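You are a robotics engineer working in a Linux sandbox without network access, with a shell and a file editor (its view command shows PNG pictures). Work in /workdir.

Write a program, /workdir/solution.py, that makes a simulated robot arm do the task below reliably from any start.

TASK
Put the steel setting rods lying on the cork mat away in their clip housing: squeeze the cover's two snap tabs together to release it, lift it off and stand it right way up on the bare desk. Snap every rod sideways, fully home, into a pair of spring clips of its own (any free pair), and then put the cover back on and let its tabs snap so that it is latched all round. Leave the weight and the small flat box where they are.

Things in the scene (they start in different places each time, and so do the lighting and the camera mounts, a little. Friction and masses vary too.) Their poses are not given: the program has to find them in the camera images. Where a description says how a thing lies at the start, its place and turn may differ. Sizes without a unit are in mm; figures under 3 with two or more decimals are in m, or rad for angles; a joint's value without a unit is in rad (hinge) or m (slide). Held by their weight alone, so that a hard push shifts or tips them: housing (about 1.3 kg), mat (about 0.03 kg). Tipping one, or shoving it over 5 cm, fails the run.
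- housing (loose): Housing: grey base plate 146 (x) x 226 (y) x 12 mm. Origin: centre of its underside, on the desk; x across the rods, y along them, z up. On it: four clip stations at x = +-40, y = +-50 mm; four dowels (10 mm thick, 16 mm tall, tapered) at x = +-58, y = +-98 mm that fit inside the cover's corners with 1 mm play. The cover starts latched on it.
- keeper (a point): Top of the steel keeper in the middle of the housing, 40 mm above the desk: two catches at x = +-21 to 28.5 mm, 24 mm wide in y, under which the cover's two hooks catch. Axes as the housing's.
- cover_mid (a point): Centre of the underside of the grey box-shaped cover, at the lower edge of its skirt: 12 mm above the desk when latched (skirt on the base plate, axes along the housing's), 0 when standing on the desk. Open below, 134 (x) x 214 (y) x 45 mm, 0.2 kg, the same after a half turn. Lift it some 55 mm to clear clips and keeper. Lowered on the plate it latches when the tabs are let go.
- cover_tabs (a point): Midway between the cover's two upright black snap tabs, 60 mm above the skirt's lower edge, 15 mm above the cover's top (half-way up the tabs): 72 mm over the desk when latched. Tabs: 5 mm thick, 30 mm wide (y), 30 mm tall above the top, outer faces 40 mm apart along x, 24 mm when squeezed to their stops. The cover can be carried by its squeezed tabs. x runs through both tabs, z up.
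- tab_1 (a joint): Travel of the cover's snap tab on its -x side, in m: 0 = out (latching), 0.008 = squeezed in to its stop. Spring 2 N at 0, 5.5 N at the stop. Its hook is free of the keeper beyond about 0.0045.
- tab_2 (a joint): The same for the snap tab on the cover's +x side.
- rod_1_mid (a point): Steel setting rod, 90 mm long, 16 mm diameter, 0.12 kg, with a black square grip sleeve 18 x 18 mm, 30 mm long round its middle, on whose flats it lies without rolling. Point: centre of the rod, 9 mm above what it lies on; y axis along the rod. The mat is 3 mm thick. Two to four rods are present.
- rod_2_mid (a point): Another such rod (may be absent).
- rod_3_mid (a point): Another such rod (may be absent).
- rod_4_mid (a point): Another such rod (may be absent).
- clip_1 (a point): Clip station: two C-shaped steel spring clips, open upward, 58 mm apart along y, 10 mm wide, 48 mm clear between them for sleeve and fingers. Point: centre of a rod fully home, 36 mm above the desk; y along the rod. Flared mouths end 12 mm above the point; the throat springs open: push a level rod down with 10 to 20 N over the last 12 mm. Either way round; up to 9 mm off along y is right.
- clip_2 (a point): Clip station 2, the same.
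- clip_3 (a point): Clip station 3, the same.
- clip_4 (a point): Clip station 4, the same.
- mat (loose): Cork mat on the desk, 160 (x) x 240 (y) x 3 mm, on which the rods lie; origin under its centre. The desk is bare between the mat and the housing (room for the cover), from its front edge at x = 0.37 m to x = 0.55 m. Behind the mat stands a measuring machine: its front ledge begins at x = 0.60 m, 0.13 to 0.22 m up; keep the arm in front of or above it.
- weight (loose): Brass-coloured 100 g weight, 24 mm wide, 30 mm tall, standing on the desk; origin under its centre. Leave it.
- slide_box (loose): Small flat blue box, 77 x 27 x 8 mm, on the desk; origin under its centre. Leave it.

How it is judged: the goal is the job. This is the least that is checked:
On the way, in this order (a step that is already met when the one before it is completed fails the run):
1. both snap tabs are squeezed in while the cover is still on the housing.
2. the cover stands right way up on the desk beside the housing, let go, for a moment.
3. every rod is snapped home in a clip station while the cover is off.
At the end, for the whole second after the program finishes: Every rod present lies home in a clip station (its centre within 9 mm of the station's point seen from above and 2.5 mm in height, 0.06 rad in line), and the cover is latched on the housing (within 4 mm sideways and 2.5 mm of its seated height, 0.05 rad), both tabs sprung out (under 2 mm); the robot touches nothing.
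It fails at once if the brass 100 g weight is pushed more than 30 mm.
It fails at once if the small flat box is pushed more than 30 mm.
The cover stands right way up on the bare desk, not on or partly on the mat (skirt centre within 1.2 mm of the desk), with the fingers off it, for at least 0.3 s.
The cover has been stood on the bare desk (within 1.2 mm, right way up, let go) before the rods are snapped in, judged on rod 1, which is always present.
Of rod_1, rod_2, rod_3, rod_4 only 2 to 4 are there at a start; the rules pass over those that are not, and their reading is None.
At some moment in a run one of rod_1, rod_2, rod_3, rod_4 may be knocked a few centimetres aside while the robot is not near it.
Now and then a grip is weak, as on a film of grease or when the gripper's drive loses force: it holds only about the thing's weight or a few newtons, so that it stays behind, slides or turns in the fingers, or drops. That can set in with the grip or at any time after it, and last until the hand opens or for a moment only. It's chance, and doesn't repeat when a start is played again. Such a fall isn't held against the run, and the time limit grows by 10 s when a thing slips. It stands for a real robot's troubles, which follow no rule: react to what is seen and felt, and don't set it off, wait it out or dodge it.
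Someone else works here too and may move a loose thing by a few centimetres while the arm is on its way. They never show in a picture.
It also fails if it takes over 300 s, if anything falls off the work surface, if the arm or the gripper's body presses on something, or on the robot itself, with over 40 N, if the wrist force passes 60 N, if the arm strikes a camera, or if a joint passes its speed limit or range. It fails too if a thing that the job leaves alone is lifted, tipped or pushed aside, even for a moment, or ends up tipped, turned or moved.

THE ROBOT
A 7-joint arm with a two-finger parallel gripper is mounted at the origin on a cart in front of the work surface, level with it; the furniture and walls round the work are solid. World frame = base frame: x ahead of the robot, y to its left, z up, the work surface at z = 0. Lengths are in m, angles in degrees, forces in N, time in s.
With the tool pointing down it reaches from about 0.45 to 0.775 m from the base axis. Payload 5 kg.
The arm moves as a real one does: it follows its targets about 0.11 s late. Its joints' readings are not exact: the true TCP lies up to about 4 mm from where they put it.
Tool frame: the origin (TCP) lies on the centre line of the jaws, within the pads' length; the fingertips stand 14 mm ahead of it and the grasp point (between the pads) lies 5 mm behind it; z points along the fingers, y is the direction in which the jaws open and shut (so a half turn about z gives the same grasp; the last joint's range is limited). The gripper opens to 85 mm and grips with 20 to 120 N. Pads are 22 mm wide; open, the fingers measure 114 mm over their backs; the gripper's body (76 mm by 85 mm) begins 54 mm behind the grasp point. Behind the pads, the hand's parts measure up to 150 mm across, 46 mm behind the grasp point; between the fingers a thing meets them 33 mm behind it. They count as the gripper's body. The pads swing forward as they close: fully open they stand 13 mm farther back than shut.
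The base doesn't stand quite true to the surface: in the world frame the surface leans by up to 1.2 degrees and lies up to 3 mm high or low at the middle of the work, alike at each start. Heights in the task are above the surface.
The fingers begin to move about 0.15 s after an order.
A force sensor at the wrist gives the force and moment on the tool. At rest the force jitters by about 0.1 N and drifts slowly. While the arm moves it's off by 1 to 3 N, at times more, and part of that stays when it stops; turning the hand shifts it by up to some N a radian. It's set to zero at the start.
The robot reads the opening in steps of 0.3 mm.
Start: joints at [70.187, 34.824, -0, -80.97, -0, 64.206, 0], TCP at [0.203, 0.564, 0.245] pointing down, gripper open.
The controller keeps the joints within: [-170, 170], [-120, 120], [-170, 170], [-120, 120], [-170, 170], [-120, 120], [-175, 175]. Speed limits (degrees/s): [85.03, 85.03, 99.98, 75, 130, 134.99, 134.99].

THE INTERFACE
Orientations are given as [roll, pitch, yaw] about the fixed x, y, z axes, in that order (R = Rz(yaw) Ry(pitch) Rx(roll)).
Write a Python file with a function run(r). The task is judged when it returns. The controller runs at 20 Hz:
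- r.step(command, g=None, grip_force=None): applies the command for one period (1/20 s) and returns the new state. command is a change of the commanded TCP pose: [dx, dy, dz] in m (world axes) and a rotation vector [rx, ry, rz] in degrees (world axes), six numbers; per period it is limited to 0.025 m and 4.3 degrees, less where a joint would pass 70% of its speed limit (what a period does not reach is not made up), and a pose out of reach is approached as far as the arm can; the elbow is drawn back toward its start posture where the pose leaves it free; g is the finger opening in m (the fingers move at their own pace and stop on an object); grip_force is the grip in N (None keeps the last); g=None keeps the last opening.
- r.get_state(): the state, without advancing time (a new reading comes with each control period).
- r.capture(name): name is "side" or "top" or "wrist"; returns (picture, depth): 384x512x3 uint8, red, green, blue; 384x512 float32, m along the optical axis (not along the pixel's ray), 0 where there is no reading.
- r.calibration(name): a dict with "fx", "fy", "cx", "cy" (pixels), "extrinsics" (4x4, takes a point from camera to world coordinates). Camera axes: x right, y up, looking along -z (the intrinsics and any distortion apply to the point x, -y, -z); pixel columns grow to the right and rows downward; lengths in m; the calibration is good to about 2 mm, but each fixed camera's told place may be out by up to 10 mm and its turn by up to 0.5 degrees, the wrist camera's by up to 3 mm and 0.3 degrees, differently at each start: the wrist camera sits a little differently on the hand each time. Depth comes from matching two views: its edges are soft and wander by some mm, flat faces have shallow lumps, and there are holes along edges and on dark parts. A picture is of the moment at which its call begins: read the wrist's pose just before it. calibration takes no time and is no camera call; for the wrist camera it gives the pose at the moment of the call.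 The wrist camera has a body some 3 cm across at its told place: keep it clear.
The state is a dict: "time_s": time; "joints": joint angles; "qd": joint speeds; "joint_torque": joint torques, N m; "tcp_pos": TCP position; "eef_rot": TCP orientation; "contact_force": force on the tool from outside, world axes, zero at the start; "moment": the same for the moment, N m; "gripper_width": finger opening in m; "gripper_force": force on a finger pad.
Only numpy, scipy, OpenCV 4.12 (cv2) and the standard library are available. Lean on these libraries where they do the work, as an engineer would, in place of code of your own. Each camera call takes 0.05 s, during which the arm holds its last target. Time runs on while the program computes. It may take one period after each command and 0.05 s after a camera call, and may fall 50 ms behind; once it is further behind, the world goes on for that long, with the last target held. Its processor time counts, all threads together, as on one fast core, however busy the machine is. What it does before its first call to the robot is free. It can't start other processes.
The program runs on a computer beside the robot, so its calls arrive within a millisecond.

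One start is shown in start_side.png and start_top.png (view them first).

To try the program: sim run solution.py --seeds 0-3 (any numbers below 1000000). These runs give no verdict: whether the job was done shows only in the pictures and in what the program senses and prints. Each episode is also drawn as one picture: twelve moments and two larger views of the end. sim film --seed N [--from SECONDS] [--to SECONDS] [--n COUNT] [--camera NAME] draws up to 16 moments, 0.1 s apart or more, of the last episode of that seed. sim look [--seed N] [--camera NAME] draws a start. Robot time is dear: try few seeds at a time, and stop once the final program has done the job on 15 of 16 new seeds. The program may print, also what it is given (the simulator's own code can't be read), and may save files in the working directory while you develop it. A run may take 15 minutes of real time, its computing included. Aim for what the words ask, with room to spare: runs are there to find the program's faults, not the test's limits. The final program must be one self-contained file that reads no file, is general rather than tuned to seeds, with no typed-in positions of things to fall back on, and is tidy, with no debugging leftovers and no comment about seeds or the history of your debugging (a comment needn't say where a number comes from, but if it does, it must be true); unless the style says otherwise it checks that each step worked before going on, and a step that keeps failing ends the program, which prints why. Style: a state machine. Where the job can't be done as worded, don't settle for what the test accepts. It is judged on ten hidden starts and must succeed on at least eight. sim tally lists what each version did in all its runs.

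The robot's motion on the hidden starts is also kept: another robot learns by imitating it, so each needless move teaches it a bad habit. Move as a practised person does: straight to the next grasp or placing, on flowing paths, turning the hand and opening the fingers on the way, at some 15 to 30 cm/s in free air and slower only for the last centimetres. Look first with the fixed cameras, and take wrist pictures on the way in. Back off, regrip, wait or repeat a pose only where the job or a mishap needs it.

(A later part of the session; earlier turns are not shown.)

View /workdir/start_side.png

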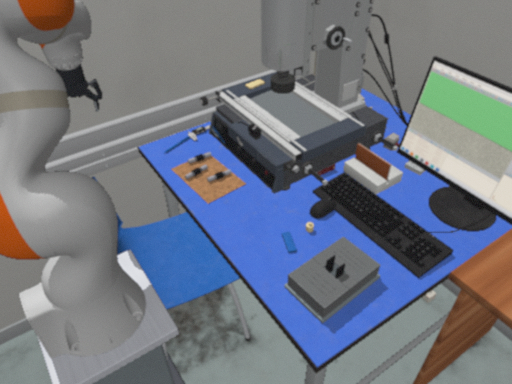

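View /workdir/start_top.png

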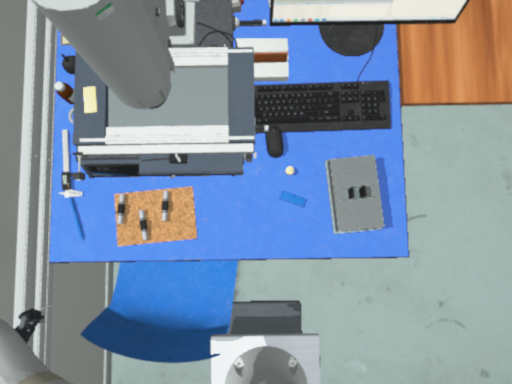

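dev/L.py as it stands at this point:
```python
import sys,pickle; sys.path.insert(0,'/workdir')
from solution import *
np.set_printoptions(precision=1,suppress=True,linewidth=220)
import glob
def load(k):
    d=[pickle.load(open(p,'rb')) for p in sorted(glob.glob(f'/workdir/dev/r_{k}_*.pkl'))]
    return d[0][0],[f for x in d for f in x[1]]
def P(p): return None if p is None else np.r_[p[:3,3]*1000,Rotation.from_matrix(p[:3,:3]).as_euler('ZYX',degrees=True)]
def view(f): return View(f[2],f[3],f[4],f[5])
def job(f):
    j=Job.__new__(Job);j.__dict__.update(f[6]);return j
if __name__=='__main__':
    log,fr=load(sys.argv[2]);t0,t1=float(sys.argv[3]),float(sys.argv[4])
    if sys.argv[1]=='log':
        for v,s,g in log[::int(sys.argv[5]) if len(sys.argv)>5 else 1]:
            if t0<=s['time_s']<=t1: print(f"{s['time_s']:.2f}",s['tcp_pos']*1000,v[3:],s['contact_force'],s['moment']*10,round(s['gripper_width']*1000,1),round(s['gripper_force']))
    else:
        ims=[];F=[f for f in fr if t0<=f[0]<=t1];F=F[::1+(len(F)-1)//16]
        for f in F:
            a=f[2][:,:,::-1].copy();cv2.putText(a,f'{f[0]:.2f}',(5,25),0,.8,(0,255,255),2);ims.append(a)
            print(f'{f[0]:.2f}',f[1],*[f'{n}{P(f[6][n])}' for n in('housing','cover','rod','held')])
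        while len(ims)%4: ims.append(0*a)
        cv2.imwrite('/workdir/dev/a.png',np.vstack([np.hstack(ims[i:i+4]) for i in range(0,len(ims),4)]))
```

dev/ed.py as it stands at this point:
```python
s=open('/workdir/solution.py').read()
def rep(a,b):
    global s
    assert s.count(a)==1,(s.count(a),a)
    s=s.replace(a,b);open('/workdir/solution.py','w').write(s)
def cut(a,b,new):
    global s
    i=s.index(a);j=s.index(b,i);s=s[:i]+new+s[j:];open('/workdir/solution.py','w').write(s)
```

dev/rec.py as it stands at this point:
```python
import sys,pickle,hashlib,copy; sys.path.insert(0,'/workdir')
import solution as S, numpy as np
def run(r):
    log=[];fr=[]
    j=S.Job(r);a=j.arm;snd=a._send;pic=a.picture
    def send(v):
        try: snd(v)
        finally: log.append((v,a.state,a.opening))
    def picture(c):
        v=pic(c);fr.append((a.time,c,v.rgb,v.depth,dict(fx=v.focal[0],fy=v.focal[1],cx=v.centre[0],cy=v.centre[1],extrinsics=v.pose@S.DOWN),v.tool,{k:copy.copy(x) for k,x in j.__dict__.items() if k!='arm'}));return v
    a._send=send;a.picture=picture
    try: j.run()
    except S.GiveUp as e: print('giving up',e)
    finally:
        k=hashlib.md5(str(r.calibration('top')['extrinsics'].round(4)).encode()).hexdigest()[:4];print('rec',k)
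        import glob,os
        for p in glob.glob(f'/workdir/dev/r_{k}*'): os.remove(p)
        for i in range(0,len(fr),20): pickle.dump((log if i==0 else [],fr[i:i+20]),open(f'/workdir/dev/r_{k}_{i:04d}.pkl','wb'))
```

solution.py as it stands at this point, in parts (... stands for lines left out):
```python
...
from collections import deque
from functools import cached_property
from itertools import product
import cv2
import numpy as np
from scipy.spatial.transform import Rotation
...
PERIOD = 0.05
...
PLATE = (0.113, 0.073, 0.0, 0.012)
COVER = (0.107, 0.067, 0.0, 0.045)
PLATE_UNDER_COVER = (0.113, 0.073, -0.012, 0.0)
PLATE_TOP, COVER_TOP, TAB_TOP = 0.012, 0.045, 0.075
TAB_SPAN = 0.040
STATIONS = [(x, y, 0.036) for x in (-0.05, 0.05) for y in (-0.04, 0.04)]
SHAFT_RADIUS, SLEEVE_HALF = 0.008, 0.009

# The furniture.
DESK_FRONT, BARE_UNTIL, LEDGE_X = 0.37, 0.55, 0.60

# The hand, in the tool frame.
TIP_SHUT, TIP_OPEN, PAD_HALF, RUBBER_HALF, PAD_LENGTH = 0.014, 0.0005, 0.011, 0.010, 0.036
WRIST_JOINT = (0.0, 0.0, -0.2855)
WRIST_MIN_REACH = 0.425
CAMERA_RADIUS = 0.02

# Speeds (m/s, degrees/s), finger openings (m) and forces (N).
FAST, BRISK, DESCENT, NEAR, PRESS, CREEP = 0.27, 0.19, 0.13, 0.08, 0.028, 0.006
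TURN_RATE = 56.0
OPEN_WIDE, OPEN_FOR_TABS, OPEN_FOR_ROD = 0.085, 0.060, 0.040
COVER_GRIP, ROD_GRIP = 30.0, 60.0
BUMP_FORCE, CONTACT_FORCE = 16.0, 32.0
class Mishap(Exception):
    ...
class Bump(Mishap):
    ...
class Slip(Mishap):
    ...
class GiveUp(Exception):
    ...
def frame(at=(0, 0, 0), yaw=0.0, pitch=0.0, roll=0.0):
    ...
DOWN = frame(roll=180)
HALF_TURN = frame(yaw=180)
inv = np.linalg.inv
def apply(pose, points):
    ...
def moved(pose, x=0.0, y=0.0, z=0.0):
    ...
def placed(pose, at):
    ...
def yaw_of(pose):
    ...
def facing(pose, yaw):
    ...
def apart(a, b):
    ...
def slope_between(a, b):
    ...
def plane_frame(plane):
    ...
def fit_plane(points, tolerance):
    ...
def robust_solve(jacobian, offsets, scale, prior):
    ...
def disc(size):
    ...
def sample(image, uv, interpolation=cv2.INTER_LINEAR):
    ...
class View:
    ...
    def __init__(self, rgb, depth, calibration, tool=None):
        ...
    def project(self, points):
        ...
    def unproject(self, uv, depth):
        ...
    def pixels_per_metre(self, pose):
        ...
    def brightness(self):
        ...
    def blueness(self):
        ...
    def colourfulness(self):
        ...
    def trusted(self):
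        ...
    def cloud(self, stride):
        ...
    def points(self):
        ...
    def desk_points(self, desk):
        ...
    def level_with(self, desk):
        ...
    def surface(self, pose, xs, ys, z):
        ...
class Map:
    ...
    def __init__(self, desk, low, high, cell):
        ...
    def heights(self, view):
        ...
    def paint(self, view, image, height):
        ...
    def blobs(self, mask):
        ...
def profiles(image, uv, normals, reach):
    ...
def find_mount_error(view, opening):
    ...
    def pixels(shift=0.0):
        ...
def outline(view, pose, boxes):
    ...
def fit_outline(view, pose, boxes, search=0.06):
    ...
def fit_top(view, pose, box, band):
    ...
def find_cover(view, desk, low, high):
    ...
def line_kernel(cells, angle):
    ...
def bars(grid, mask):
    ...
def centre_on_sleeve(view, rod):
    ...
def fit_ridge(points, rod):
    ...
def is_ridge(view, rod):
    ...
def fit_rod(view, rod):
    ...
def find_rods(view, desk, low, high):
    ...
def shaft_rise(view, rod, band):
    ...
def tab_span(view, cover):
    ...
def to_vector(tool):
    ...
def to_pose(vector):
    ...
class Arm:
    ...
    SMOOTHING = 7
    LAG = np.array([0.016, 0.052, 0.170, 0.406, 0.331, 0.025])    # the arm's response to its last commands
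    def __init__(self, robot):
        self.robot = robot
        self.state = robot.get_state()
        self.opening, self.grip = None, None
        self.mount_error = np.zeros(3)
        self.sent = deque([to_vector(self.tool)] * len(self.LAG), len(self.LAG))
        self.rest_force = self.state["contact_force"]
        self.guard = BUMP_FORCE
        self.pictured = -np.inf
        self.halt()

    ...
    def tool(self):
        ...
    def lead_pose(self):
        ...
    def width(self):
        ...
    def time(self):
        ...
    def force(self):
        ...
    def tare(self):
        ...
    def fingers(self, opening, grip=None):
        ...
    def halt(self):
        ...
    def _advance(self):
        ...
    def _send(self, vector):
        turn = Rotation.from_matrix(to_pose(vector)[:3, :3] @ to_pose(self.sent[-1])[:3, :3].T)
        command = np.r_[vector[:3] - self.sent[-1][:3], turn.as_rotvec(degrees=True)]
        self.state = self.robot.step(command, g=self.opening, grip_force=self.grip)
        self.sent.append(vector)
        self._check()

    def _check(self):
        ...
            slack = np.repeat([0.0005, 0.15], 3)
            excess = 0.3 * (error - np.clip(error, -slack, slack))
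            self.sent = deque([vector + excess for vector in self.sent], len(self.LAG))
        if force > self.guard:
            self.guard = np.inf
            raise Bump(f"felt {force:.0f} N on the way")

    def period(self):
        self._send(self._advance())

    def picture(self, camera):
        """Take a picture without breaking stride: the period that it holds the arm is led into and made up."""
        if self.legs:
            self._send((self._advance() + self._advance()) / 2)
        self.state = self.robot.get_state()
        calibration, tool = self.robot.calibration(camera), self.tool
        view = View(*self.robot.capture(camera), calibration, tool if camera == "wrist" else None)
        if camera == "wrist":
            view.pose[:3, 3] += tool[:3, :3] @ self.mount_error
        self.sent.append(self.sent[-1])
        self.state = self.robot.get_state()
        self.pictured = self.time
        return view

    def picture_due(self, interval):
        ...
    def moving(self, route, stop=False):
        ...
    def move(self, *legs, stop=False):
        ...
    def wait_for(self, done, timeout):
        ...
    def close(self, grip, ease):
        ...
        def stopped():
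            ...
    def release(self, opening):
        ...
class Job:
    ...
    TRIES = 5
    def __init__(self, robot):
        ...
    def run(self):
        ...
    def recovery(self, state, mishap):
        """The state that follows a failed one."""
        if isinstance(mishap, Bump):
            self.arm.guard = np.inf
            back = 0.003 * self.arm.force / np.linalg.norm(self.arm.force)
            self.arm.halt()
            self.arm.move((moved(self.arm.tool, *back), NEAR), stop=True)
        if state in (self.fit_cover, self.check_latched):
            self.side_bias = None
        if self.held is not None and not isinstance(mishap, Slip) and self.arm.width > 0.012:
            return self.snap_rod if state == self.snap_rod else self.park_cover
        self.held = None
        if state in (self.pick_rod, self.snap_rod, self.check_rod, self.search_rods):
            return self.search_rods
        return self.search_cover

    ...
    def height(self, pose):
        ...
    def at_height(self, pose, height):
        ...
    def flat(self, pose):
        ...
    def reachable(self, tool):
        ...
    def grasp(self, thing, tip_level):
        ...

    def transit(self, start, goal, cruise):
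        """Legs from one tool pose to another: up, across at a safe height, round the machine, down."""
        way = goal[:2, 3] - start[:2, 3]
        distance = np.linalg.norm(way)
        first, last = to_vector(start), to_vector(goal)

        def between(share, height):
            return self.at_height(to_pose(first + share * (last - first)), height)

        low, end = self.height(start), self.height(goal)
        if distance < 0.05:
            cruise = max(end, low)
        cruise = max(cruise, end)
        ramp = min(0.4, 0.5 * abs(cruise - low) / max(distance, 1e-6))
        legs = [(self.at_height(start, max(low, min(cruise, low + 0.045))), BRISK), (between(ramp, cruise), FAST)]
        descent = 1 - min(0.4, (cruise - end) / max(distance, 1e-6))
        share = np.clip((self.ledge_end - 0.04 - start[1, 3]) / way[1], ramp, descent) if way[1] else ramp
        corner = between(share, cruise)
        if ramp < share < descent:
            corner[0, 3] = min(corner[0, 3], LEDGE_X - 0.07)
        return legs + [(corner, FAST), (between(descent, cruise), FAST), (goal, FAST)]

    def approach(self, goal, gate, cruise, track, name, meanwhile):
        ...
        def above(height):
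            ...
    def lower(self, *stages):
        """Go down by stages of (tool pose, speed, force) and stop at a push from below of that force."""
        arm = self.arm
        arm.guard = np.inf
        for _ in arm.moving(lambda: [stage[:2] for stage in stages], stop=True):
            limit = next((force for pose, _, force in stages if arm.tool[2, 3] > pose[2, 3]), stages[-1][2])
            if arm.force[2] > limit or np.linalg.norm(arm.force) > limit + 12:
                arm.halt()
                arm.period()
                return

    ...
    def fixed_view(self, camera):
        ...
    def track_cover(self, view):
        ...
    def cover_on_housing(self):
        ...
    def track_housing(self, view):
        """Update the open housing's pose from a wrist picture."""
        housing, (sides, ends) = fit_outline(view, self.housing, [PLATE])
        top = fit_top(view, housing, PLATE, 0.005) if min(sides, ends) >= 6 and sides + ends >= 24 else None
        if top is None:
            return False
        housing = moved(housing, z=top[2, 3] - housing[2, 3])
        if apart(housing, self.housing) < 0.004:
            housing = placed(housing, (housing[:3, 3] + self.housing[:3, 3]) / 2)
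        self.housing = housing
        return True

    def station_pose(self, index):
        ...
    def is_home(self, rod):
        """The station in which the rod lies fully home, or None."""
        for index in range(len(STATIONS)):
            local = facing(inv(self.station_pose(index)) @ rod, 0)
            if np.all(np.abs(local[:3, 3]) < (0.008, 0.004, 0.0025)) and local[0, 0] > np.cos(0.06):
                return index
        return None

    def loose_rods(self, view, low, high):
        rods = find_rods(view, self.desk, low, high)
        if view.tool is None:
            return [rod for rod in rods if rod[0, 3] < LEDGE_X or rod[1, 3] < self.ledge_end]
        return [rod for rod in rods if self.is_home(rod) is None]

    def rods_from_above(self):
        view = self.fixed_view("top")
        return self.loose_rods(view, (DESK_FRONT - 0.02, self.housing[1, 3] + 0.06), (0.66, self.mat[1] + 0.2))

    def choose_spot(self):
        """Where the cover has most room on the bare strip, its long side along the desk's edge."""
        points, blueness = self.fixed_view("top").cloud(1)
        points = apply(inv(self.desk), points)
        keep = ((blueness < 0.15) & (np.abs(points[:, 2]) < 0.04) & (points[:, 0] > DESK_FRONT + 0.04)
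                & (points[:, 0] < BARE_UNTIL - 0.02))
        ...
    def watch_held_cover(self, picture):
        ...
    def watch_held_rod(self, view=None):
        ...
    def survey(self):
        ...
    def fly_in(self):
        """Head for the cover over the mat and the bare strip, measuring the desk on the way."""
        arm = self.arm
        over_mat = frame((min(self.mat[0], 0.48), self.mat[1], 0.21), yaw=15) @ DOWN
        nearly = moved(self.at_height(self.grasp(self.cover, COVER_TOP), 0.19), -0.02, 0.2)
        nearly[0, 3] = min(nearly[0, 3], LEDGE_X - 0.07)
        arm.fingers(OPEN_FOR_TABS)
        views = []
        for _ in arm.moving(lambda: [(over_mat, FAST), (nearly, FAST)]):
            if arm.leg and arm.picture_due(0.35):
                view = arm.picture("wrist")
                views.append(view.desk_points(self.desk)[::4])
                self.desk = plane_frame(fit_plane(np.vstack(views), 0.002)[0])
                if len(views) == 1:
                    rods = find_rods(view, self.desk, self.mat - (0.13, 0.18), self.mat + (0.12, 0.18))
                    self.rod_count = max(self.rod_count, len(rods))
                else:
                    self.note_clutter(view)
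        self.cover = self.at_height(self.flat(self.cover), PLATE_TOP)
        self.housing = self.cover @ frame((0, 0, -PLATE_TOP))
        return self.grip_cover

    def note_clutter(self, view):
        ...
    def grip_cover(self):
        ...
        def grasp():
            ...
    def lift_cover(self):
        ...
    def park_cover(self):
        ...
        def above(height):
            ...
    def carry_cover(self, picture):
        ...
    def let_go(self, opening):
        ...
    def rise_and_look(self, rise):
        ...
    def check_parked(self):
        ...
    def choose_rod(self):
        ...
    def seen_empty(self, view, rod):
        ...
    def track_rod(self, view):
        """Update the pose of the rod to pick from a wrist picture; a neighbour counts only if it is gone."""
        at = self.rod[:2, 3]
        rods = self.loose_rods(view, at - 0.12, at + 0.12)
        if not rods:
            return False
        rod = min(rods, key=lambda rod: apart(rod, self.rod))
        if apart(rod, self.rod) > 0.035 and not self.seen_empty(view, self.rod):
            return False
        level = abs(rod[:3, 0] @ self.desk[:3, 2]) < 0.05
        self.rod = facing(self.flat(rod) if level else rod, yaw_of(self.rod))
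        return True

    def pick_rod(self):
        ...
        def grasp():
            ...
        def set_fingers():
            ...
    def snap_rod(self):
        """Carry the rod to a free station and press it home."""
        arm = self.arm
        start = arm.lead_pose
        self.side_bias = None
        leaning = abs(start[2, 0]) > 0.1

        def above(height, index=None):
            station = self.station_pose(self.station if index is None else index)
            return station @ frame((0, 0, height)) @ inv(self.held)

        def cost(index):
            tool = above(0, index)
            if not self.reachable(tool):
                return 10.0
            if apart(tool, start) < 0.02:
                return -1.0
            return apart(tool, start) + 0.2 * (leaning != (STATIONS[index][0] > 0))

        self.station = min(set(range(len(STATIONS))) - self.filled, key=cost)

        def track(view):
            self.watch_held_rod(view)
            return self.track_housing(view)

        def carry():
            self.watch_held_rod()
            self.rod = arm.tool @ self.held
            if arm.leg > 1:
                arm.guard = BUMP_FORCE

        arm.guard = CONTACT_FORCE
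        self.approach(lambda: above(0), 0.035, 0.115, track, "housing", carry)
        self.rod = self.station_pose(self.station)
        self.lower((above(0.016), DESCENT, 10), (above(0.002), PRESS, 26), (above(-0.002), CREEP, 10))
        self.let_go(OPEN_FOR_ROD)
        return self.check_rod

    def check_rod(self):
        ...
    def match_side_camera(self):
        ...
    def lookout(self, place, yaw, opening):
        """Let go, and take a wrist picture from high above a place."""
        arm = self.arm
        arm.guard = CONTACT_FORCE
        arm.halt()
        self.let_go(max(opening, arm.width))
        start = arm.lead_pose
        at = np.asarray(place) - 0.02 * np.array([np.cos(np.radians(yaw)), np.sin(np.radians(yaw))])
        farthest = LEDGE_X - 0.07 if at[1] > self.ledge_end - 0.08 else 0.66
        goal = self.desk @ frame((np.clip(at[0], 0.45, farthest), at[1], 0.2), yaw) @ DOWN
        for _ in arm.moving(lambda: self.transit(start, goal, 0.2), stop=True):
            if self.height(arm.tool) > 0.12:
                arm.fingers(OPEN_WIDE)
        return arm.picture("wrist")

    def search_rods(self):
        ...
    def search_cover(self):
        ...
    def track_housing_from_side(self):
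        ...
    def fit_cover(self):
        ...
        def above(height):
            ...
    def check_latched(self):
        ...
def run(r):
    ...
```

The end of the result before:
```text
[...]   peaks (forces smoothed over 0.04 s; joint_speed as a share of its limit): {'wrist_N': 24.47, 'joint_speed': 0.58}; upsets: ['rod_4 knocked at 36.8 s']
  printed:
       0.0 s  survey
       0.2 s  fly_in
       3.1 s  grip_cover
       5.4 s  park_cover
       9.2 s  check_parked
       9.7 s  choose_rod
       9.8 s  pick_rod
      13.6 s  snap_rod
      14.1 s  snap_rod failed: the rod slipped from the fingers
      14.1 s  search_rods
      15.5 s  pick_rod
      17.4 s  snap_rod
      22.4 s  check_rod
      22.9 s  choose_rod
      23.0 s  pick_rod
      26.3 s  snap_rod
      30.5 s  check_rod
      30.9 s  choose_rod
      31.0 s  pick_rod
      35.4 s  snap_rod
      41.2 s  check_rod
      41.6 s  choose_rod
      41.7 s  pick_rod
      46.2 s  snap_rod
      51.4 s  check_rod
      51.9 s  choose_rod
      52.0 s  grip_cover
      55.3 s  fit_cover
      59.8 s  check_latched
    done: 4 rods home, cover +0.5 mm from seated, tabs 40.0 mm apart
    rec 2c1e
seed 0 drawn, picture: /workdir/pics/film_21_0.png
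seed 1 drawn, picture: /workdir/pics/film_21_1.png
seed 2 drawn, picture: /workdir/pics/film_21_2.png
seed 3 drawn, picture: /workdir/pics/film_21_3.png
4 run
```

```bash
cd /workdir; sim film --seed 1 --from 33 --to 36.7 --n 16 --camera wrist; sim film --seed 1 --from 33 --to 36.7 --n 12 --camera side;  python3 dev/L.py pic 4365 27.5 39; python3 dev/L.py log 4365 36.3 37.3;python3 dev/L.py log 2c1e 13.2 14.3; ls pics
```

View /workdir/dev/a.png

```text
picture: /workdir/pics/part_0_1.png
picture: /workdir/pics/part_1_1.png
28.22 wrist housing[ 545.2 -306.     3.   -14.1    0.    -0.6] cover[454.3 -36.8   0.2 -89.9  -0.6  -0.2] rod[ 628.  -242.8   14.2    0.     0.2   -0.6] heldNone
28.97 wrist housing[ 545.2 -306.     3.   -14.1    0.    -0.6] cover[454.3 -36.8   0.2 -89.9  -0.6  -0.2] rod[ 628.  -242.8   14.2    0.     0.2   -0.6] heldNone
29.67 wrist housing[ 545.2 -306.     3.   -14.1    0.    -0.6] cover[454.3 -36.8   0.2 -89.9  -0.6  -0.2] rod[ 628.  -242.8   14.2    0.     0.2   -0.6] heldNone
30.77 wrist housing[ 545.2 -306.     3.   -14.1    0.    -0.6] cover[454.3 -36.8   0.2 -89.9  -0.6  -0.2] rod[ 628.  -242.8   14.2    0.     0.2   -0.6] heldNone
31.77 wrist housing[ 545.2 -306.6    3.   -14.1    0.    -0.6] cover[454.3 -36.8   0.2 -89.9  -0.6  -0.2] rod[ 628.  -242.8   14.2    0.     0.2   -0.6] heldNone
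33.22 wrist housing[ 544.9 -306.6    2.6  -14.     0.    -0.6] cover[454.3 -36.8   0.2 -89.9  -0.6  -0.2] rod[ 628.  -242.8   14.2    0.     0.2   -0.6] heldNone
34.82 wrist housing[ 544.9 -306.6    2.6  -14.     0.    -0.6] cover[454.3 -36.8   0.2 -89.9  -0.6  -0.2] rod[ 628.  -242.8   14.2    0.     0.2   -0.6] heldNone
35.22 wrist housing[ 544.9 -306.6    2.6  -14.     0.    -0.6] cover[454.3 -36.8   0.2 -89.9  -0.6  -0.2] rod[473.4 314.6   8.3   0.5  -0.2  -0.6] heldNone
35.67 wrist housing[ 544.9 -306.6    2.6  -14.     0.    -0.6] cover[454.3 -36.8   0.2 -89.9  -0.6  -0.2] rod[473.4 314.6   8.3   0.5  -0.2  -0.6] heldNone
38.47 wrist housing[ 544.9 -306.6    2.6  -14.     0.    -0.6] cover[454.3 -36.8   0.2 -89.9  -0.6  -0.2] rod[473.5 315.2  23.2  -0.3   0.2  -0.6] heldNone
38.87 wrist housing[ 544.9 -306.6    2.6  -14.     0.    -0.6] cover[454.3 -36.8   0.2 -89.9  -0.6  -0.2] rod[473.5 314.4   8.4  -0.4   0.3  -0.6] heldNone
36.32 [473.1 315.5  17.4] [-0.3  0.2 -0.6] [-0.7 -0.1 -0.2] [ 0.2 -0.  -0.1] 39.9 0
36.37 [473.1 315.5  17.2] [-0.3  0.2 -0.6] [-0.6 -0.2 -0.1] [ 0.1 -0.  -0.1] 39.9 0
36.42 [473.1 315.5  17.2] [-0.3  0.2 -0.6] [-0.7 -0.4 -0. ] [ 0.1 -0.1 -0.1] 34.2 0
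36.47 [473.1 315.6  17.3] [-0.3  0.2 -0.6] [-0.8 -0.4 -0.1] [ 0.1 -0.  -0.1] 26.7 0
36.52 [473.1 315.6  17.3] [-0.3  0.2 -0.6] [-0.8 -0.4 -0.1] [ 0.1 -0.  -0.1] 19.2 0
36.57 [473.2 315.6  17.6] [-0.3  0.2 -0.6] [-2.  -0.9  4.4] [-0.9  2.7 -0.3] 16.4 60
36.62 [473.2 315.7  17.6] [-0.3  0.2 -0.6] [-1.3 -0.3  2.4] [ 0.4  1.  -0.3] 16.4 60
36.67 [473.2 315.6  17.6] [-0.3  0.2 -0.6] [-0.9 -0.2  1.6] [ 0.7  0.5 -0.2] 16.4 60
36.72 [473.2 315.6  17.6] [-0.3  0.2 -0.6] [-0.4  0.1 -0.9] [ 0.8 -0.6 -0.1] 16.4 60
36.77 [473.1 315.6  18.1] [-0.3  0.2 -0.6] [-0.9 -0.4 -2.1] [ 0.1 -0.  -0.1] 17.5 22
36.82 [473.  315.5  19.6] [-0.3  0.2 -0.6] [-0.3 -0.1 -1.9] [ 0.1 -0.1 -0.1] 17.8 8
36.87 [473.  315.5  22.4] [-0.3  0.2 -0.6] [-0.2 -0.2 -2.3] [ 0.6 -0.1 -0.1] 17.8 6
36.92 [473.  315.6  26.6] [-0.3  0.2 -0.6] [-0.9 -0.3 -1.8] [ 0.8 -0.  -0.1] 17.8 5
36.97 [473.1 315.3  32.1] [-0.4  0.2 -0.6] [-1.1  1.4 -1.6] [ 1.2 -0.1 -0.1] 17.8 2
37.02 [473.  314.5  39. ] [-0.4  0.2 -0.6] [-0.6  1.  -1.1] [ 0.7  0.  -0.1] 11.8 0
37.07 [473.2 313.   46.6] [-0.5  0.1 -0.7] [ 0.4 -1.5  8.7] [-0.9 -0.  -0.1] 3.7 0
37.12 [473.9 313.2  46.7] [-0.5  0.1 -0.7] [ 1.  -0.8  2.8] [-0.1 -0.6 -0.1] 0.0 0
37.17 [473.2 313.8  42.5] [-0.5  0.1 -0.7] [-1.   0.  -2.7] [ 0.4  0.2 -0. ] 0.0 0
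37.22 [472.7 314.1  40.3] [-0.5  0.1 -0.7] [-0.9 -0.2 -1.5] [ 0.3  0.2 -0.1] 6.0 0
37.27 [472.6 314.2  39.6] [-0.5  0.1 -0.7] [-0.5 -0.3 -0.4] [ 0.2 -0.1 -0. ] 13.2 0
13.22 [475.8 208.8  18.3] [ 7.8  0.3 -0.5] [-0.1 -0.6 -0.8] [-0.  -0.1 -0. ] 39.9 0
13.28 [475.9 208.9  17.7] [ 7.8  0.3 -0.5] [-0.1 -0.9 -0.5] [ 0. -0. -0.] 39.9 0
13.32 [475.9 208.8  17.6] [ 7.8  0.3 -0.5] [ 0.  -0.5 -0.3] [-0.  -0.  -0.1] 39.9 0
13.38 [476.  208.9  17.6] [ 7.8  0.3 -0.5] [ 0.2 -0.6 -0.1] [ 0. -0. -0.] 34.2 0
13.43 [476.  208.9  17.6] [ 7.8  0.3 -0.5] [-0.  -0.5 -0.2] [-0. -0. -0.] 26.7 0
13.47 [476.  208.9  17.7] [ 7.8  0.3 -0.5] [ 0.1 -0.6 -0.3] [-0.1 -0.  -0.1] 19.2 0
13.53 [476.  208.9  17.9] [ 7.8  0.3 -0.5] [-1.3 -1.6  5.3] [-2.4  3.  -0.1] 16.4 60
13.57 [476.  208.9  17.9] [ 7.8  0.3 -0.5] [-0.3 -1.2  2.5] [-1.7  0.7 -0.1] 16.4 60
13.62 [476.  208.9  17.9] [ 7.8  0.3 -0.5] [ 0.1 -1.2  1.2] [-1.3  0.2 -0.1] 16.4 59
13.68 [476.  208.8  18. ] [ 7.8  0.3 -0.5] [ 0.4 -0.6 -1.5] [-0.  -0.4 -0.1] 16.4 59
13.72 [475.9 208.8  18.5] [ 7.8  0.3 -0.5] [-0.1 -0.6 -2.6] [-0.  -0.  -0.1] 16.4 59
13.78 [475.9 208.8  20.1] [ 7.8  0.3 -0.5] [ 0.  -0.9 -2.1] [ 0. -0. -0.] 17.5 24
13.82 [475.8 208.8  22.9] [ 7.8  0.3 -0.5] [ 0.4 -1.3 -2.5] [-0. -0. -0.] 17.5 15
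13.88 [475.8 208.8  27. ] [ 7.8  0.3 -0.5] [-0.4 -1.3 -2.6] [ 0.1 -0.1  0. ] 17.5 14
13.93 [475.9 208.6  32.5] [ 7.7  0.3 -0.5] [-0.   0.1 -2.8] [ 0.4 -0.  -0.1] 17.5 13
13.97 [475.8 207.9  39.4] [ 7.7  0.3 -0.5] [-0.6  1.1 -2.5] [ 0.7 -0.1 -0.1] 17.5 10
14.03 [475.9 206.1  47.6] [ 7.7  0.3 -0.5] [-1.3  1.4 -0.6] [ 0.6  0.  -0. ] 14.1 0
14.07 [476.  203.   56.8] [ 7.6  0.3 -0.5] [-1.9  0.8  0.3] [ 0.7  0.  -0.1] 6.0 0
14.12 [476.2 199.1  65.6] [ 7.7  0.3 -0.5] [-1.4 -4.6 10.7] [-2.5  0.  -0.1] 0.3 0
14.18 [477.2 199.2  65.2] [ 7.7  0.3 -0.5] [ 1.2 -2.3  2.3] [-0.8 -0.6 -0. ] 0.0 0
14.22 [476.5 201.4  60.4] [ 7.7  0.3 -0.5] [-0.1  0.1 -2.5] [ 0.6  0.1 -0. ] 0.0 0
14.28 [476.  202.5  58. ] [ 7.7  0.3 -0.5] [-0.2  0.3 -1.6] [ 0.3  0.1 -0.1] 6.0 0
film_10_0.png
film_11_4.png
film_12_0.png
film_13_4.png
film_14_0.png
film_15_0.png
film_16_0.png
film_17_0.png
film_21_0.png
film_21_1.png
film_21_2.png
film_21_3.png
film_9_0.png
part_0_1.png
part_1_1.png
```

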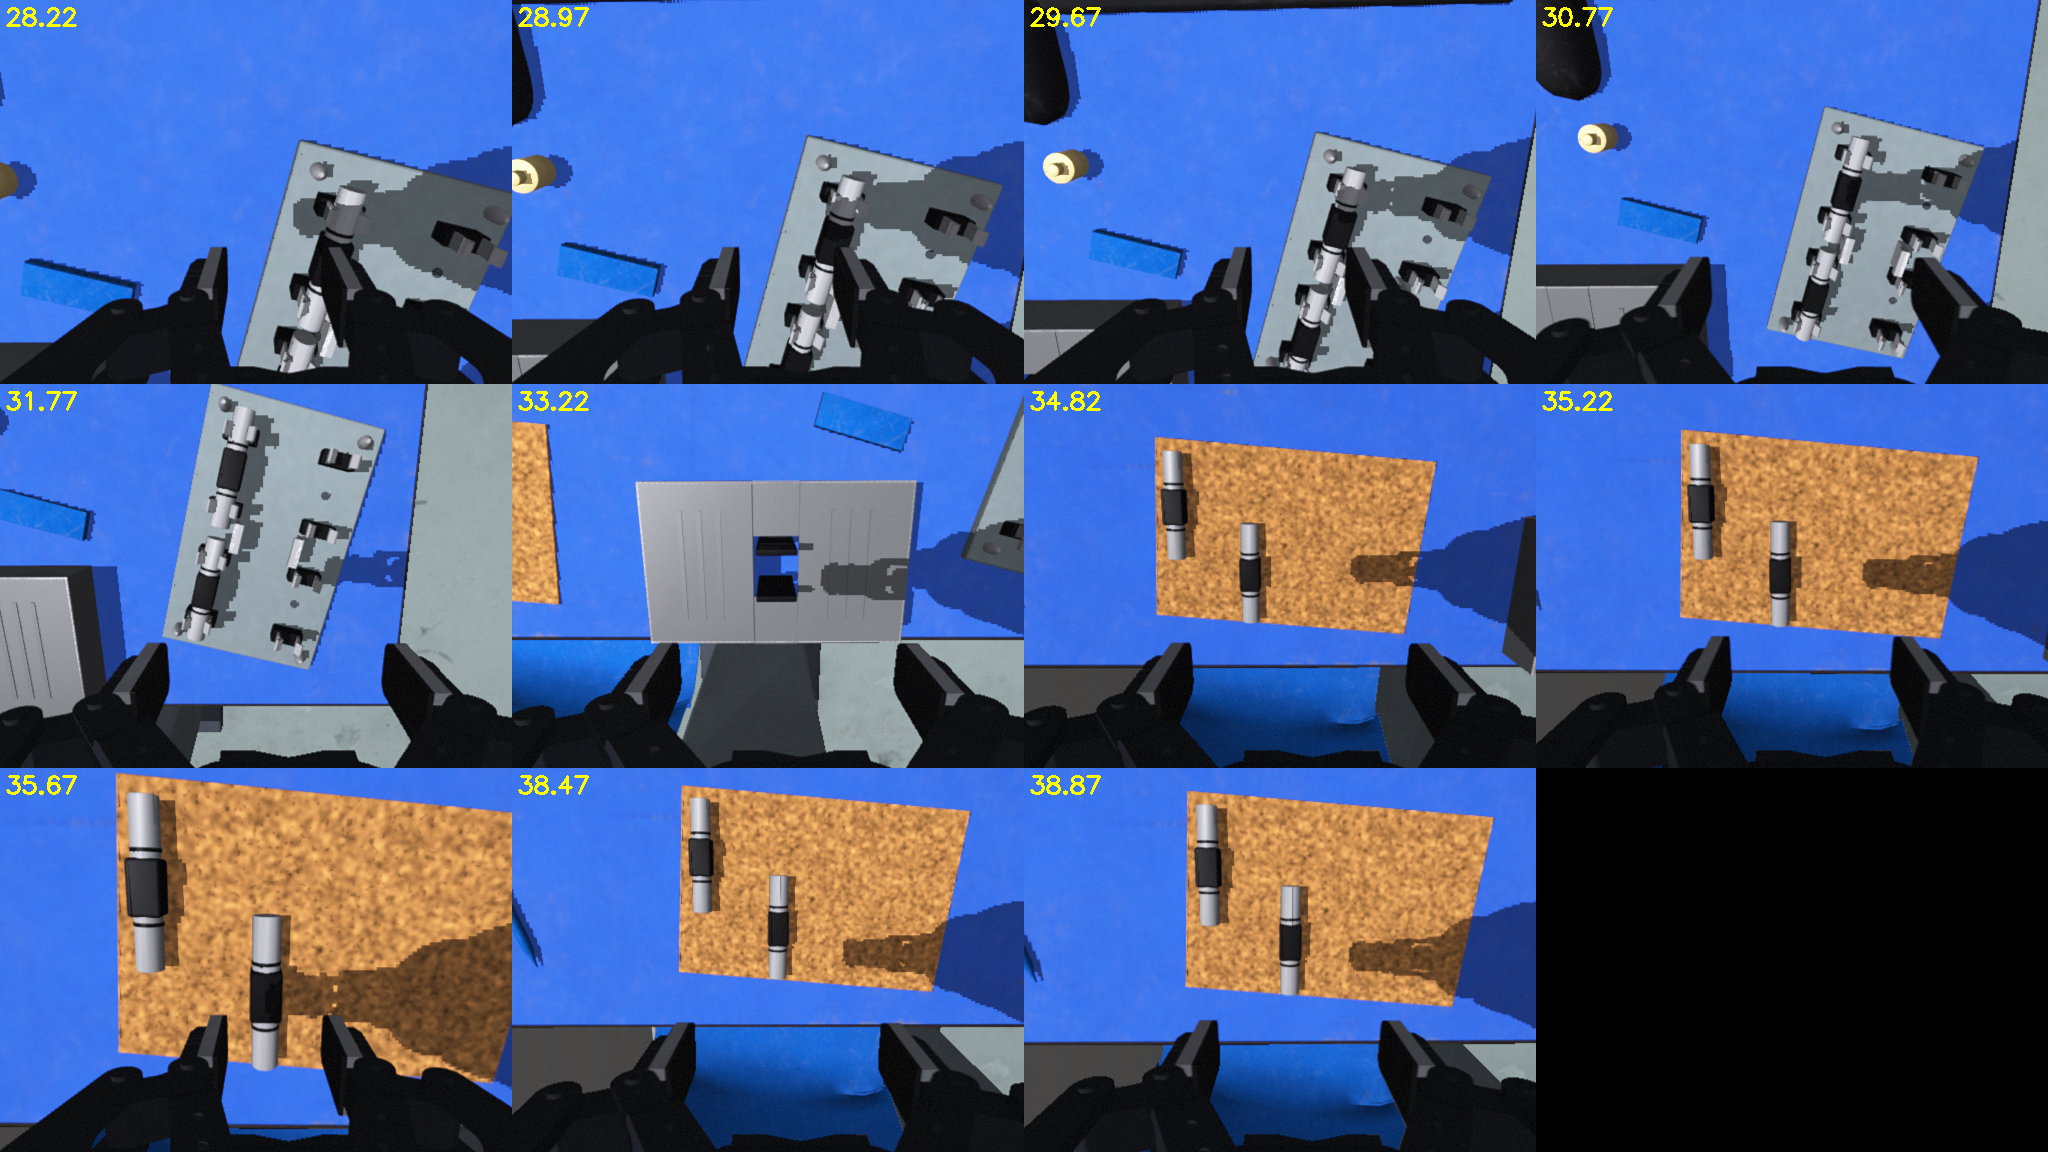

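View /workdir/pics/part_0_1.png

View /workdir/pics/part_1_1.png

```bash
cd /workdir/dev; cat > t5.py <<'E'
from L import *
log,fr=load(sys.argv[1]);t0,t1=map(float,sys.argv[2:4])
for f in fr[3:]:
    if not t0<f[0]<t1: continue
    j=job(f);v=view(f)
    if f[1]=='wrist':
        p,n=fit_outline(v,j.housing,[PLATE]);print(round(f[0],2),P(f[5])[:5],'H',P(j.housing)[:4],P(p)[:4],n,'held',P(j.held),None if j.held is None else 1000*shaft_rise(v,f[5]@j.held,.014))
E
python3 t5.py 4365 40 46.5; python3 t5.py 2c1e 35 42;python3 t5.py 2c1e 17 23
```

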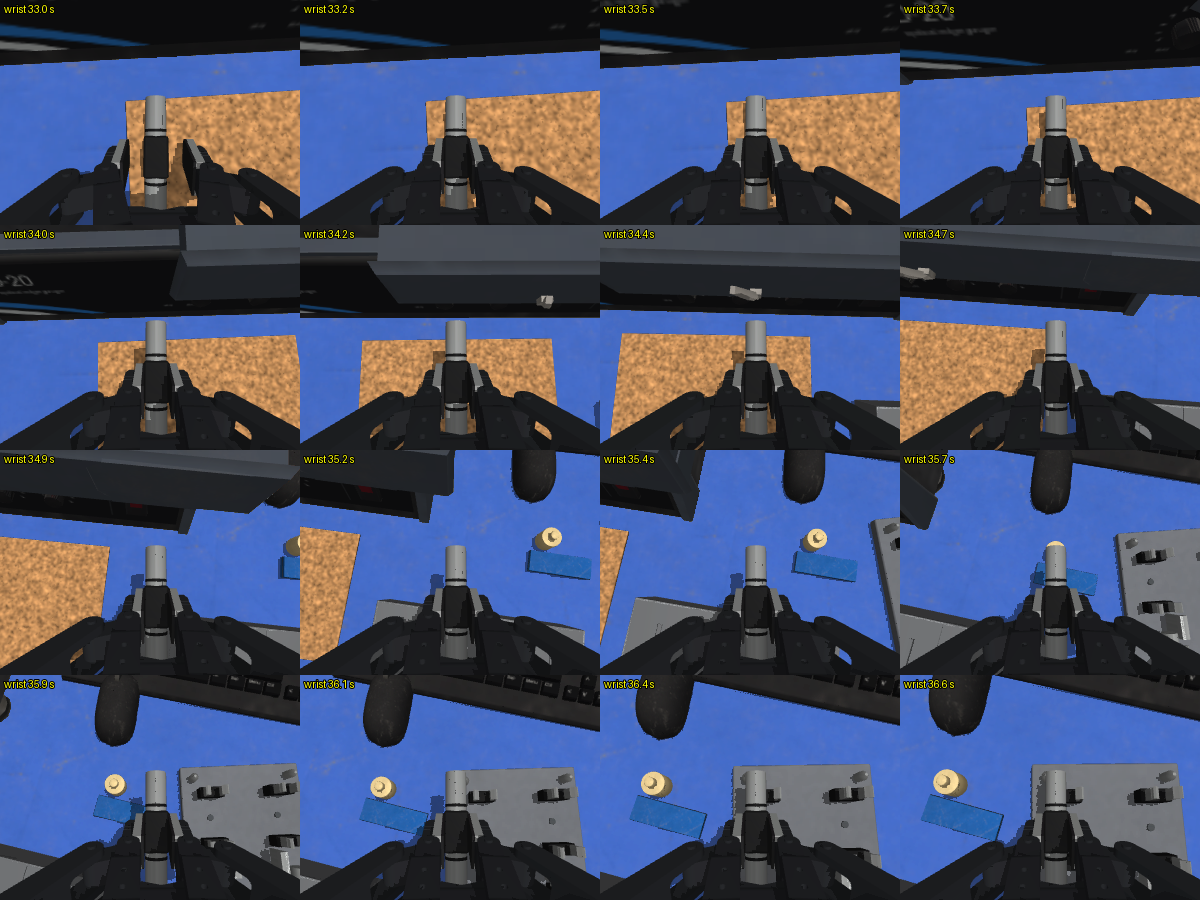

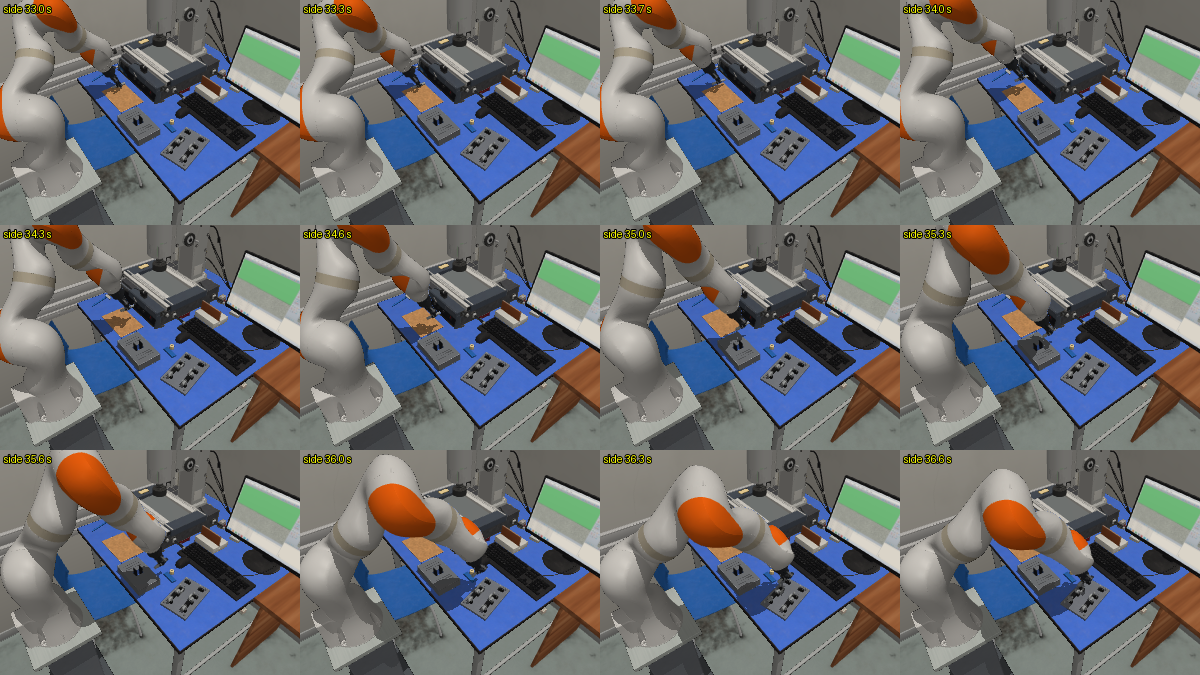

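```text
42.77 [ 483.5 -180.7  117.2  -11.1   -0.1] H [ 544.9 -306.6    2.6  -14. ] [ 546.1 -308.6    2.7  -14.1] (24, 23) held [   0.3    0.     8.9   -0.1   -0.1 -179.9] [0.2 0.4]
43.37 [ 486.7 -324.6  104.8  -14.2    0. ] H [ 545.5 -307.6    2.9  -14.1] [ 547.2 -307.     2.9  -13.2] (29, 4) held [   0.3    0.     8.6   -0.1    0.1 -179.9] [-0.  -0.1]
44.07 [ 487.  -333.   136.6  -14.4   -0. ] H [ 545.5 -307.6    2.9  -14.1] [ 546.5 -307.     2.9  -13.6] (41, 10) held [   0.3    0.     8.6   -0.1    0.1 -179.9] [ 0.1 -0. ]
37.83 [ 481.2 -155.   115.9    1.5    0.2] H [ 532.4 -267.3    2.5    3. ] [ 533.7 -267.9    2.5    2.8] (29, 15) held [  0.2   0.    8.5   0.   -0.  180. ] [0.3 0.4]
38.42 [ 484.9 -299.9  103.9    2.7    0.3] H [ 533.  -267.6    2.3    2.8] [ 533.6 -267.5    2.3    3.2] (44, 3) held [  0.2  -0.    8.2   0.    0.  180. ] [-0.2 -0. ]
39.12 [ 485.4 -309.   135.4    2.8    0.4] H [ 533.  -267.6    2.3    2.8] [ 533.4 -267.4    2.3    3.3] (54, 10) held [  0.2  -0.    8.3   0.    0.2 180. ] [ 0.1 -0. ]
41.62 [ 485.3 -309.6   74.5    3.3    0.4] H [ 533.2 -267.5    2.1    3.3] [ 532.5 -267.1    2.1    3.4] (40, 6) held None None
19.07 [480.9 -83.7 115.2   3.6   0.2] H [ 532.4 -267.5    2.3    2.9] [ 534.  -268.5    2.3    2.9] (32, 10) held [   0.1    0.     8.5    0.    -0.  -180. ] [0.2 0.4]
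19.68 [ 481.4 -223.6  100.4    2.9    0.3] H [ 533.2 -268.     2.2    2.9] [ 533.1 -267.2    2.2    2.6] (49, 1) held [   0.1    0.     8.2    0.     0.1 -180. ] [-0.  -0.1]
20.38 [ 481.6 -229.6  134.6    2.9    0.3] H [ 533.2 -268.     2.2    2.9] [ 533.2 -267.2    2.2    2.6] (60, 9) held [   0.1    0.     8.2    0.     0.1 -180. ] [0.1 0. ]
22.88 [ 481.2 -229.3   73.7    2.6    0.3] H [ 533.2 -267.6    2.1    2.6] [ 533.4 -267.3    2.1    2.7] (43, 6) held None None
```

```bash
cd /workdir/dev; python3 - <<'E'
from ed import *
cut("        self.state = self.robot.step(command","    def period(self)",'''        self._record(vector, self.robot.step(command, g=self.opening, grip_force=self.grip))
        self._check()

    def _record(self, vector, state):
        """Keep one command for each period gone by; the last one is held while the program computes."""
        held = round((state["time_s"] - self.time) / PERIOD) - 1
        self.sent.extend([self.sent[-1]] * held + [vector])
        self.state = state

    def _check(self):
        """Make up for what the controller cut off, and stop at an unexpected contact."""
        force = np.linalg.norm(self.force)
        if force < 12:
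            error = to_vector(self.tool) - self.LAG @ np.array(self.sent)
            slack = np.repeat([0.0005, 0.15], 3) + 0.05 * np.abs(self.sent[-1] - self.sent[1])
            excess = 0.5 * (error - np.clip(error, -slack, slack))
            self.sent = deque([vector + excess for vector in self.sent], len(self.LAG))
        if force > self.guard:
            self.guard = np.inf
            raise Bump(f"felt {force:.0f} N on the way")

''')
rep('''        self.state = self.robot.get_state()
        calibration, tool = self.robot.calibration(camera), self.tool
''','''        calibration, tool = self.robot.calibration(camera), self.tool
''')
rep("        self.sent.append(self.sent[-1])\n        self.state = self.robot.get_state()\n","        self._record(self.sent[-1], self.robot.get_state())\n")
rep("        if self.legs:\n            self._send((self._advance() + self._advance()) / 2)\n","        self._send((self._advance() + self._advance()) / 2)\n")
rep("        self.pictured = -np.inf\n        self.halt()","        self.pictured = -np.inf\n        self.halt()")
cut("        housing, (sides, ends) = fit_outline(view, self.housing, [PLATE])\n        top","        housing = moved(housing, z=top",'''        housing, (sides, ends) = fit_outline(view, self.housing, [PLATE])
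        top = fit_top(view, housing, PLATE, 0.005) if sides >= 6 and sides + ends >= 24 else None
        if top is None:
            return False
        if ends < 6:
            change = inv(self.housing) @ housing
            return abs(change[1, 3]) < 0.0025 and abs(yaw_of(change)) < 1.5
''')
rep('"""Update the open housing\'s pose from a wrist picture."""','"""Update the open housing\'s pose from a wrist picture; its sides alone can only confirm it."""')
rep('''            return [rod for rod in rods if rod[0, 3] < LEDGE_X or rod[1, 3] < self.ledge_end]
        return [rod for rod in rods if self.is_home(rod) is None]

    def rods_from_above(self):
        view = self.fixed_view("top")
        return self.loose_rods(view, (DESK_FRONT - 0.02, self.housing[1, 3] + 0.06), (0.66, self.mat[1] + 0.2))
''','')
rep('''    def loose_rods(self, view, low, high):
        rods = find_rods(view, self.desk, low, high)
        if view.tool is None:
''','''    def rods_from_above(self):
        """The rods on and round the mat, as the top camera shows them."""
        rods = find_rods(self.fixed_view("top"), self.desk, self.mat - (0.2, 0.24), self.mat + (0.16, 0.22))
        return [rod for rod in rods if DESK_FRONT - 0.02 < rod[0, 3] < LEDGE_X and abs(rod[1, 3] - self.mat[1]) < 0.19]
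''')
rep("rods = self.loose_rods(view, at - 0.12, at + 0.12)","rods = [rod for rod in find_rods(view, self.desk, at - 0.12, at + 0.12) if self.is_home(rod) is None]")
rep("self.lower((above(0.016), DESCENT, 10)","self.lower((above(0.021), DESCENT, 10)")
rep("        arm.halt()\n        self.let_go(max(opening","        arm.legs = []\n        self.let_go(max(opening")
E
cd ..; python3 - <<'E'
s=open('dev/rec.py').read()
s=s.replace("finally: log.append((v,a.state,a.opening))","""finally:
            log.append((v,a.state,a.opening));e=(a.sent[-1]-v)[:3]*1000
            if abs(e).max()>.7: print('   drift',round(a.time,2),e.round(1),a.state['joints'].round(),a.state['qd'].round())""")
open('dev/rec.py','w').write(s)
E
sim run dev/rec.py --seeds 1-1
```

```text
seed 1: ran (47.28 s, 0.07 s of it while the program computed)
  peaks (forces smoothed over 0.04 s; joint_speed as a share of its limit): {'wrist_N': 27.77, 'joint_speed': 0.7}
  printed:
       0.0 s  survey
       0.3 s  fly_in
       3.0 s  grip_cover
       5.3 s  park_cover
       9.3 s  check_parked
       9.8 s  choose_rod
       9.9 s  pick_rod
      12.9 s  snap_rod
      18.4 s  check_rod
      18.9 s  choose_rod
      18.9 s  pick_rod
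      22.4 s  snap_rod
      27.0 s  check_rod
      27.4 s  choose_rod
      27.6 s  pick_rod
      31.6 s  snap_rod
       drift 33.35 [0.  0.9 0. ] [   6.   32.    2. -117.  -16.    8.   16.] [-59.  -4.  32.  -9.  -9.  -5. -34.]
       drift 33.4 [0.  1.5 0. ] [   3.   32.    4. -118.  -16.    7.   15.] [-59.  -3.  33.  -7.  -9.  -3. -33.]
       drift 33.45 [0.1 2.  0. ] [   0.   31.    5. -118.  -17.    7.   13.] [-59.  -1.  33.  -5.  -8.  -1. -33.]
       drift 33.5 [0.2 2.6 0. ] [  -3.   31.    7. -118.  -17.    7.   11.] [-59.   1.  34.  -2.  -8.   1. -33.]
       drift 33.55 [ 0.   3.2 -0. ] [  -6.   32.    9. -118.  -18.    7.   10.] [-59.   3.  34.   1.  -8.   3. -33.]
       drift 33.6 [ 0.   3.7 -0. ] [  -9.   32.   11. -118.  -18.    8.    8.] [-59.   5.  35.   5.  -8.   5. -33.]
       drift 33.65 [ 0.   4.1 -0.1] [ -12.   32.   12. -118.  -18.    8.    6.] [-59.   7.  35.   8.  -8.   8. -34.]
       drift 33.7 [-0.2  4.5 -0.1] [ -15.   32.   14. -117.  -19.    8.    5.] [-59.   9.  35.  11.  -8.  10. -35.]
       drift 33.75 [-0.6  4.7 -0.1] [ -17.   33.   16. -117.  -19.    9.    3.] [-59.  12.  36.  15.  -7.  13. -36.]
       drift 33.8 [-1.   4.7 -0.1] [ -20.   34.   18. -116.  -20.   10.    1.] [-59.  14.  36.  19.  -7.  16. -38.]
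       drift 33.85 [-1.2  4.5 -0.1] [ -23.   34.   19. -115.  -20.   10.   -1.] [-59.  16.  36.  22.  -7.  18. -40.]
       drift 33.9 [-1.2  4.1 -0.1] [ -26.   35.   21. -113.  -20.   11.   -3.] [-59.  19.  36.  26.  -6.  21. -42.]
       drift 34.0 [-2.5  6.6 -0.1] [ -31.   37.   24. -111.  -21.   13.   -7.] [-32.  13.  20.  17.  -3.  14. -24.]
       drift 34.05 [-1.9  5.  -0.1] [ -33.   38.   25. -110.  -21.   14.   -8.] [-44.  21.  28.  30.  -4.  24. -39.]
       drift 34.1 [-1.4  4.2 -0.1] [ -36.   39.   27. -108.  -21.   16.  -10.] [-51.  27.  30.  40.  -2.  30. -48.]
       drift 34.15 [-0.7  2.2 -0.1] [ -38.   40.   28. -106.  -21.   17.  -13.] [-47.  28.  25.  43.   1.  30. -49.]
       drift 34.2 [-0.5  1.4  0. ] [ -40.   42.   29. -104.  -21.   19.  -15.] [-37.  27.  18.  40.   4.  26. -45.]
       drift 34.25 [-0.5  0.9  0. ] [ -42.   43.   30. -102.  -21.   20.  -17.] [-26.  24.  10.  34.   5.  20. -38.]
      36.2 s  check_rod
      36.8 s  choose_rod
      36.9 s  grip_cover
      40.4 s  fit_cover
      45.1 s  check_latched
    done: 3 rods home, cover +0.3 mm from seated, tabs 40.5 mm apart
    rec 914a
seed 1 drawn, picture: /workdir/pics/film_22_1.png
1 run
```

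```bash
cd /workdir/dev; python3 - <<'E'
from ed import *
rep('''        def between(share, height):
            return self.at_height(to_pose(first + share * (last - first)), height)
''','''        def between(share, height):
            return self.at_height(to_pose(first + share * (last - first)), height)
''')
rep('''            corner[0, 3] = min(corner[0, 3], LEDGE_X - 0.07)
''','''            vector = to_vector(corner)
            vector[0] = min(vector[0], LANE_X)
            vector[4] = max(vector[4], -LANE_LEAN)
            corner = to_pose(vector)
''')
rep("nearly[0, 3] = min(nearly[0, 3], LEDGE_X - 0.07)","nearly[0, 3] = min(nearly[0, 3], LANE_X)")
rep("farthest = LEDGE_X - 0.07 if","farthest = LANE_X if")
rep("DESK_FRONT, BARE_UNTIL, LEDGE_X = 0.37, 0.55, 0.60\n","""DESK_FRONT, BARE_UNTIL, LEDGE_X = 0.37, 0.55, 0.60
LANE_X = LEDGE_X - 0.065        # the hand passes the machine no farther out than this,
LANE_LEAN = 8.0                 # and leaning no more than this, or the wrist comes near to straight
""")
s=open('rec.py').read()
s=s.replace("    a._send=send;","""    mv=a.moving
    def moving(route,stop=False):
        f=sys._getframe(1)
        if stop and f.f_code.co_name=='approach': print('   gate back-off',round(a.time,2),f.f_locals['name'],round(f.f_locals['height'],3),round(S.apart(f.f_locals['before'],f.f_locals['goal']())*1000,1))
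        return mv(route,stop)
    a.moving=moving
    a._send=send;""")
open('rec.py','w').write(s)
E
cd ..; sim run dev/rec.py --seeds 1-1 | grep -vE "s  [a-z_]+$"; sim run dev/rec.py --seeds 4-7 | grep -vE "s  [a-z_]+$"
```

```text
seed 1: ran (47.62 s, 0.07 s of it while the program computed)
  peaks (forces smoothed over 0.04 s; joint_speed as a share of its limit): {'wrist_N': 28.04, 'joint_speed': 0.66}
  printed:
       gate back-off 15.1 housing 0.09 0.0
       gate back-off 15.8 housing 0.09 6.2
       drift 34.2 [-0.3  1.2  0. ] [ -22.   38.   12. -103.   -2.   25.  -23.] [-46.  11.  22.  12.   8. -13. -45.]
    done: 3 rods home, cover +0.3 mm from seated, tabs 40.5 mm apart
    rec 914a
seed 1 drawn, picture: /workdir/pics/film_23_1.png
1 run
seed 4: ran (46.53 s, 0.38 s of it while the program computed)
  peaks (forces smoothed over 0.04 s; joint_speed as a share of its limit): {'wrist_N': 27.3, 'joint_speed': 0.61}
  printed:
       gate back-off 20.81 rod 0.055 11.0
       drift 38.86 [ 0.1 -0.8  0. ] [   7.   32.  -16. -110.   11.   40.   64.] [22. -1. -7. -5.  8. -2. 45.]
    done: 3 rods home, cover -0.2 mm from seated, tabs 40.0 mm apart
    rec d129
seed 5: ran (36.8 s, 0.15 s of it while the program computed)
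  peaks (forces smoothed over 0.04 s; joint_speed as a share of its limit): {'wrist_N': 27.1, 'joint_speed': 0.57}
  printed:
    done: 2 rods home, cover -0.0 mm from seated, tabs 40.0 mm apart
    rec 15d2
seed 6: ran (49.78 s, 0.53 s of it while the program computed)
  peaks (forces smoothed over 0.04 s; joint_speed as a share of its limit): {'wrist_N': 26.83, 'joint_speed': 0.57}; upsets: ['rod_1 knocked at 21.8 s']
  printed:
      31.2 s  snap_rod failed: the rod slipped from the fingers
    done: 3 rods home, cover +0.7 mm from seated, tabs 40.5 mm apart
    rec ab1b
seed 7: ran (44.96 s, 0.36 s of it while the program computed)
  peaks (forces smoothed over 0.04 s; joint_speed as a share of its limit): {'wrist_N': 23.72, 'joint_speed': 0.57}; upsets: ['rod_3 knocked at 36.6 s']
  printed:
    done: 3 rods home, cover -0.3 mm from seated, tabs 40.0 mm apart
    rec 8c74
seed 4 drawn, picture: /workdir/pics/film_27_4.png
seed 5 drawn, picture: /workdir/pics/film_27_5.png
seed 6 drawn, picture: /workdir/pics/film_27_6.png
seed 7 drawn, picture: /workdir/pics/film_27_7.png
4 run
```

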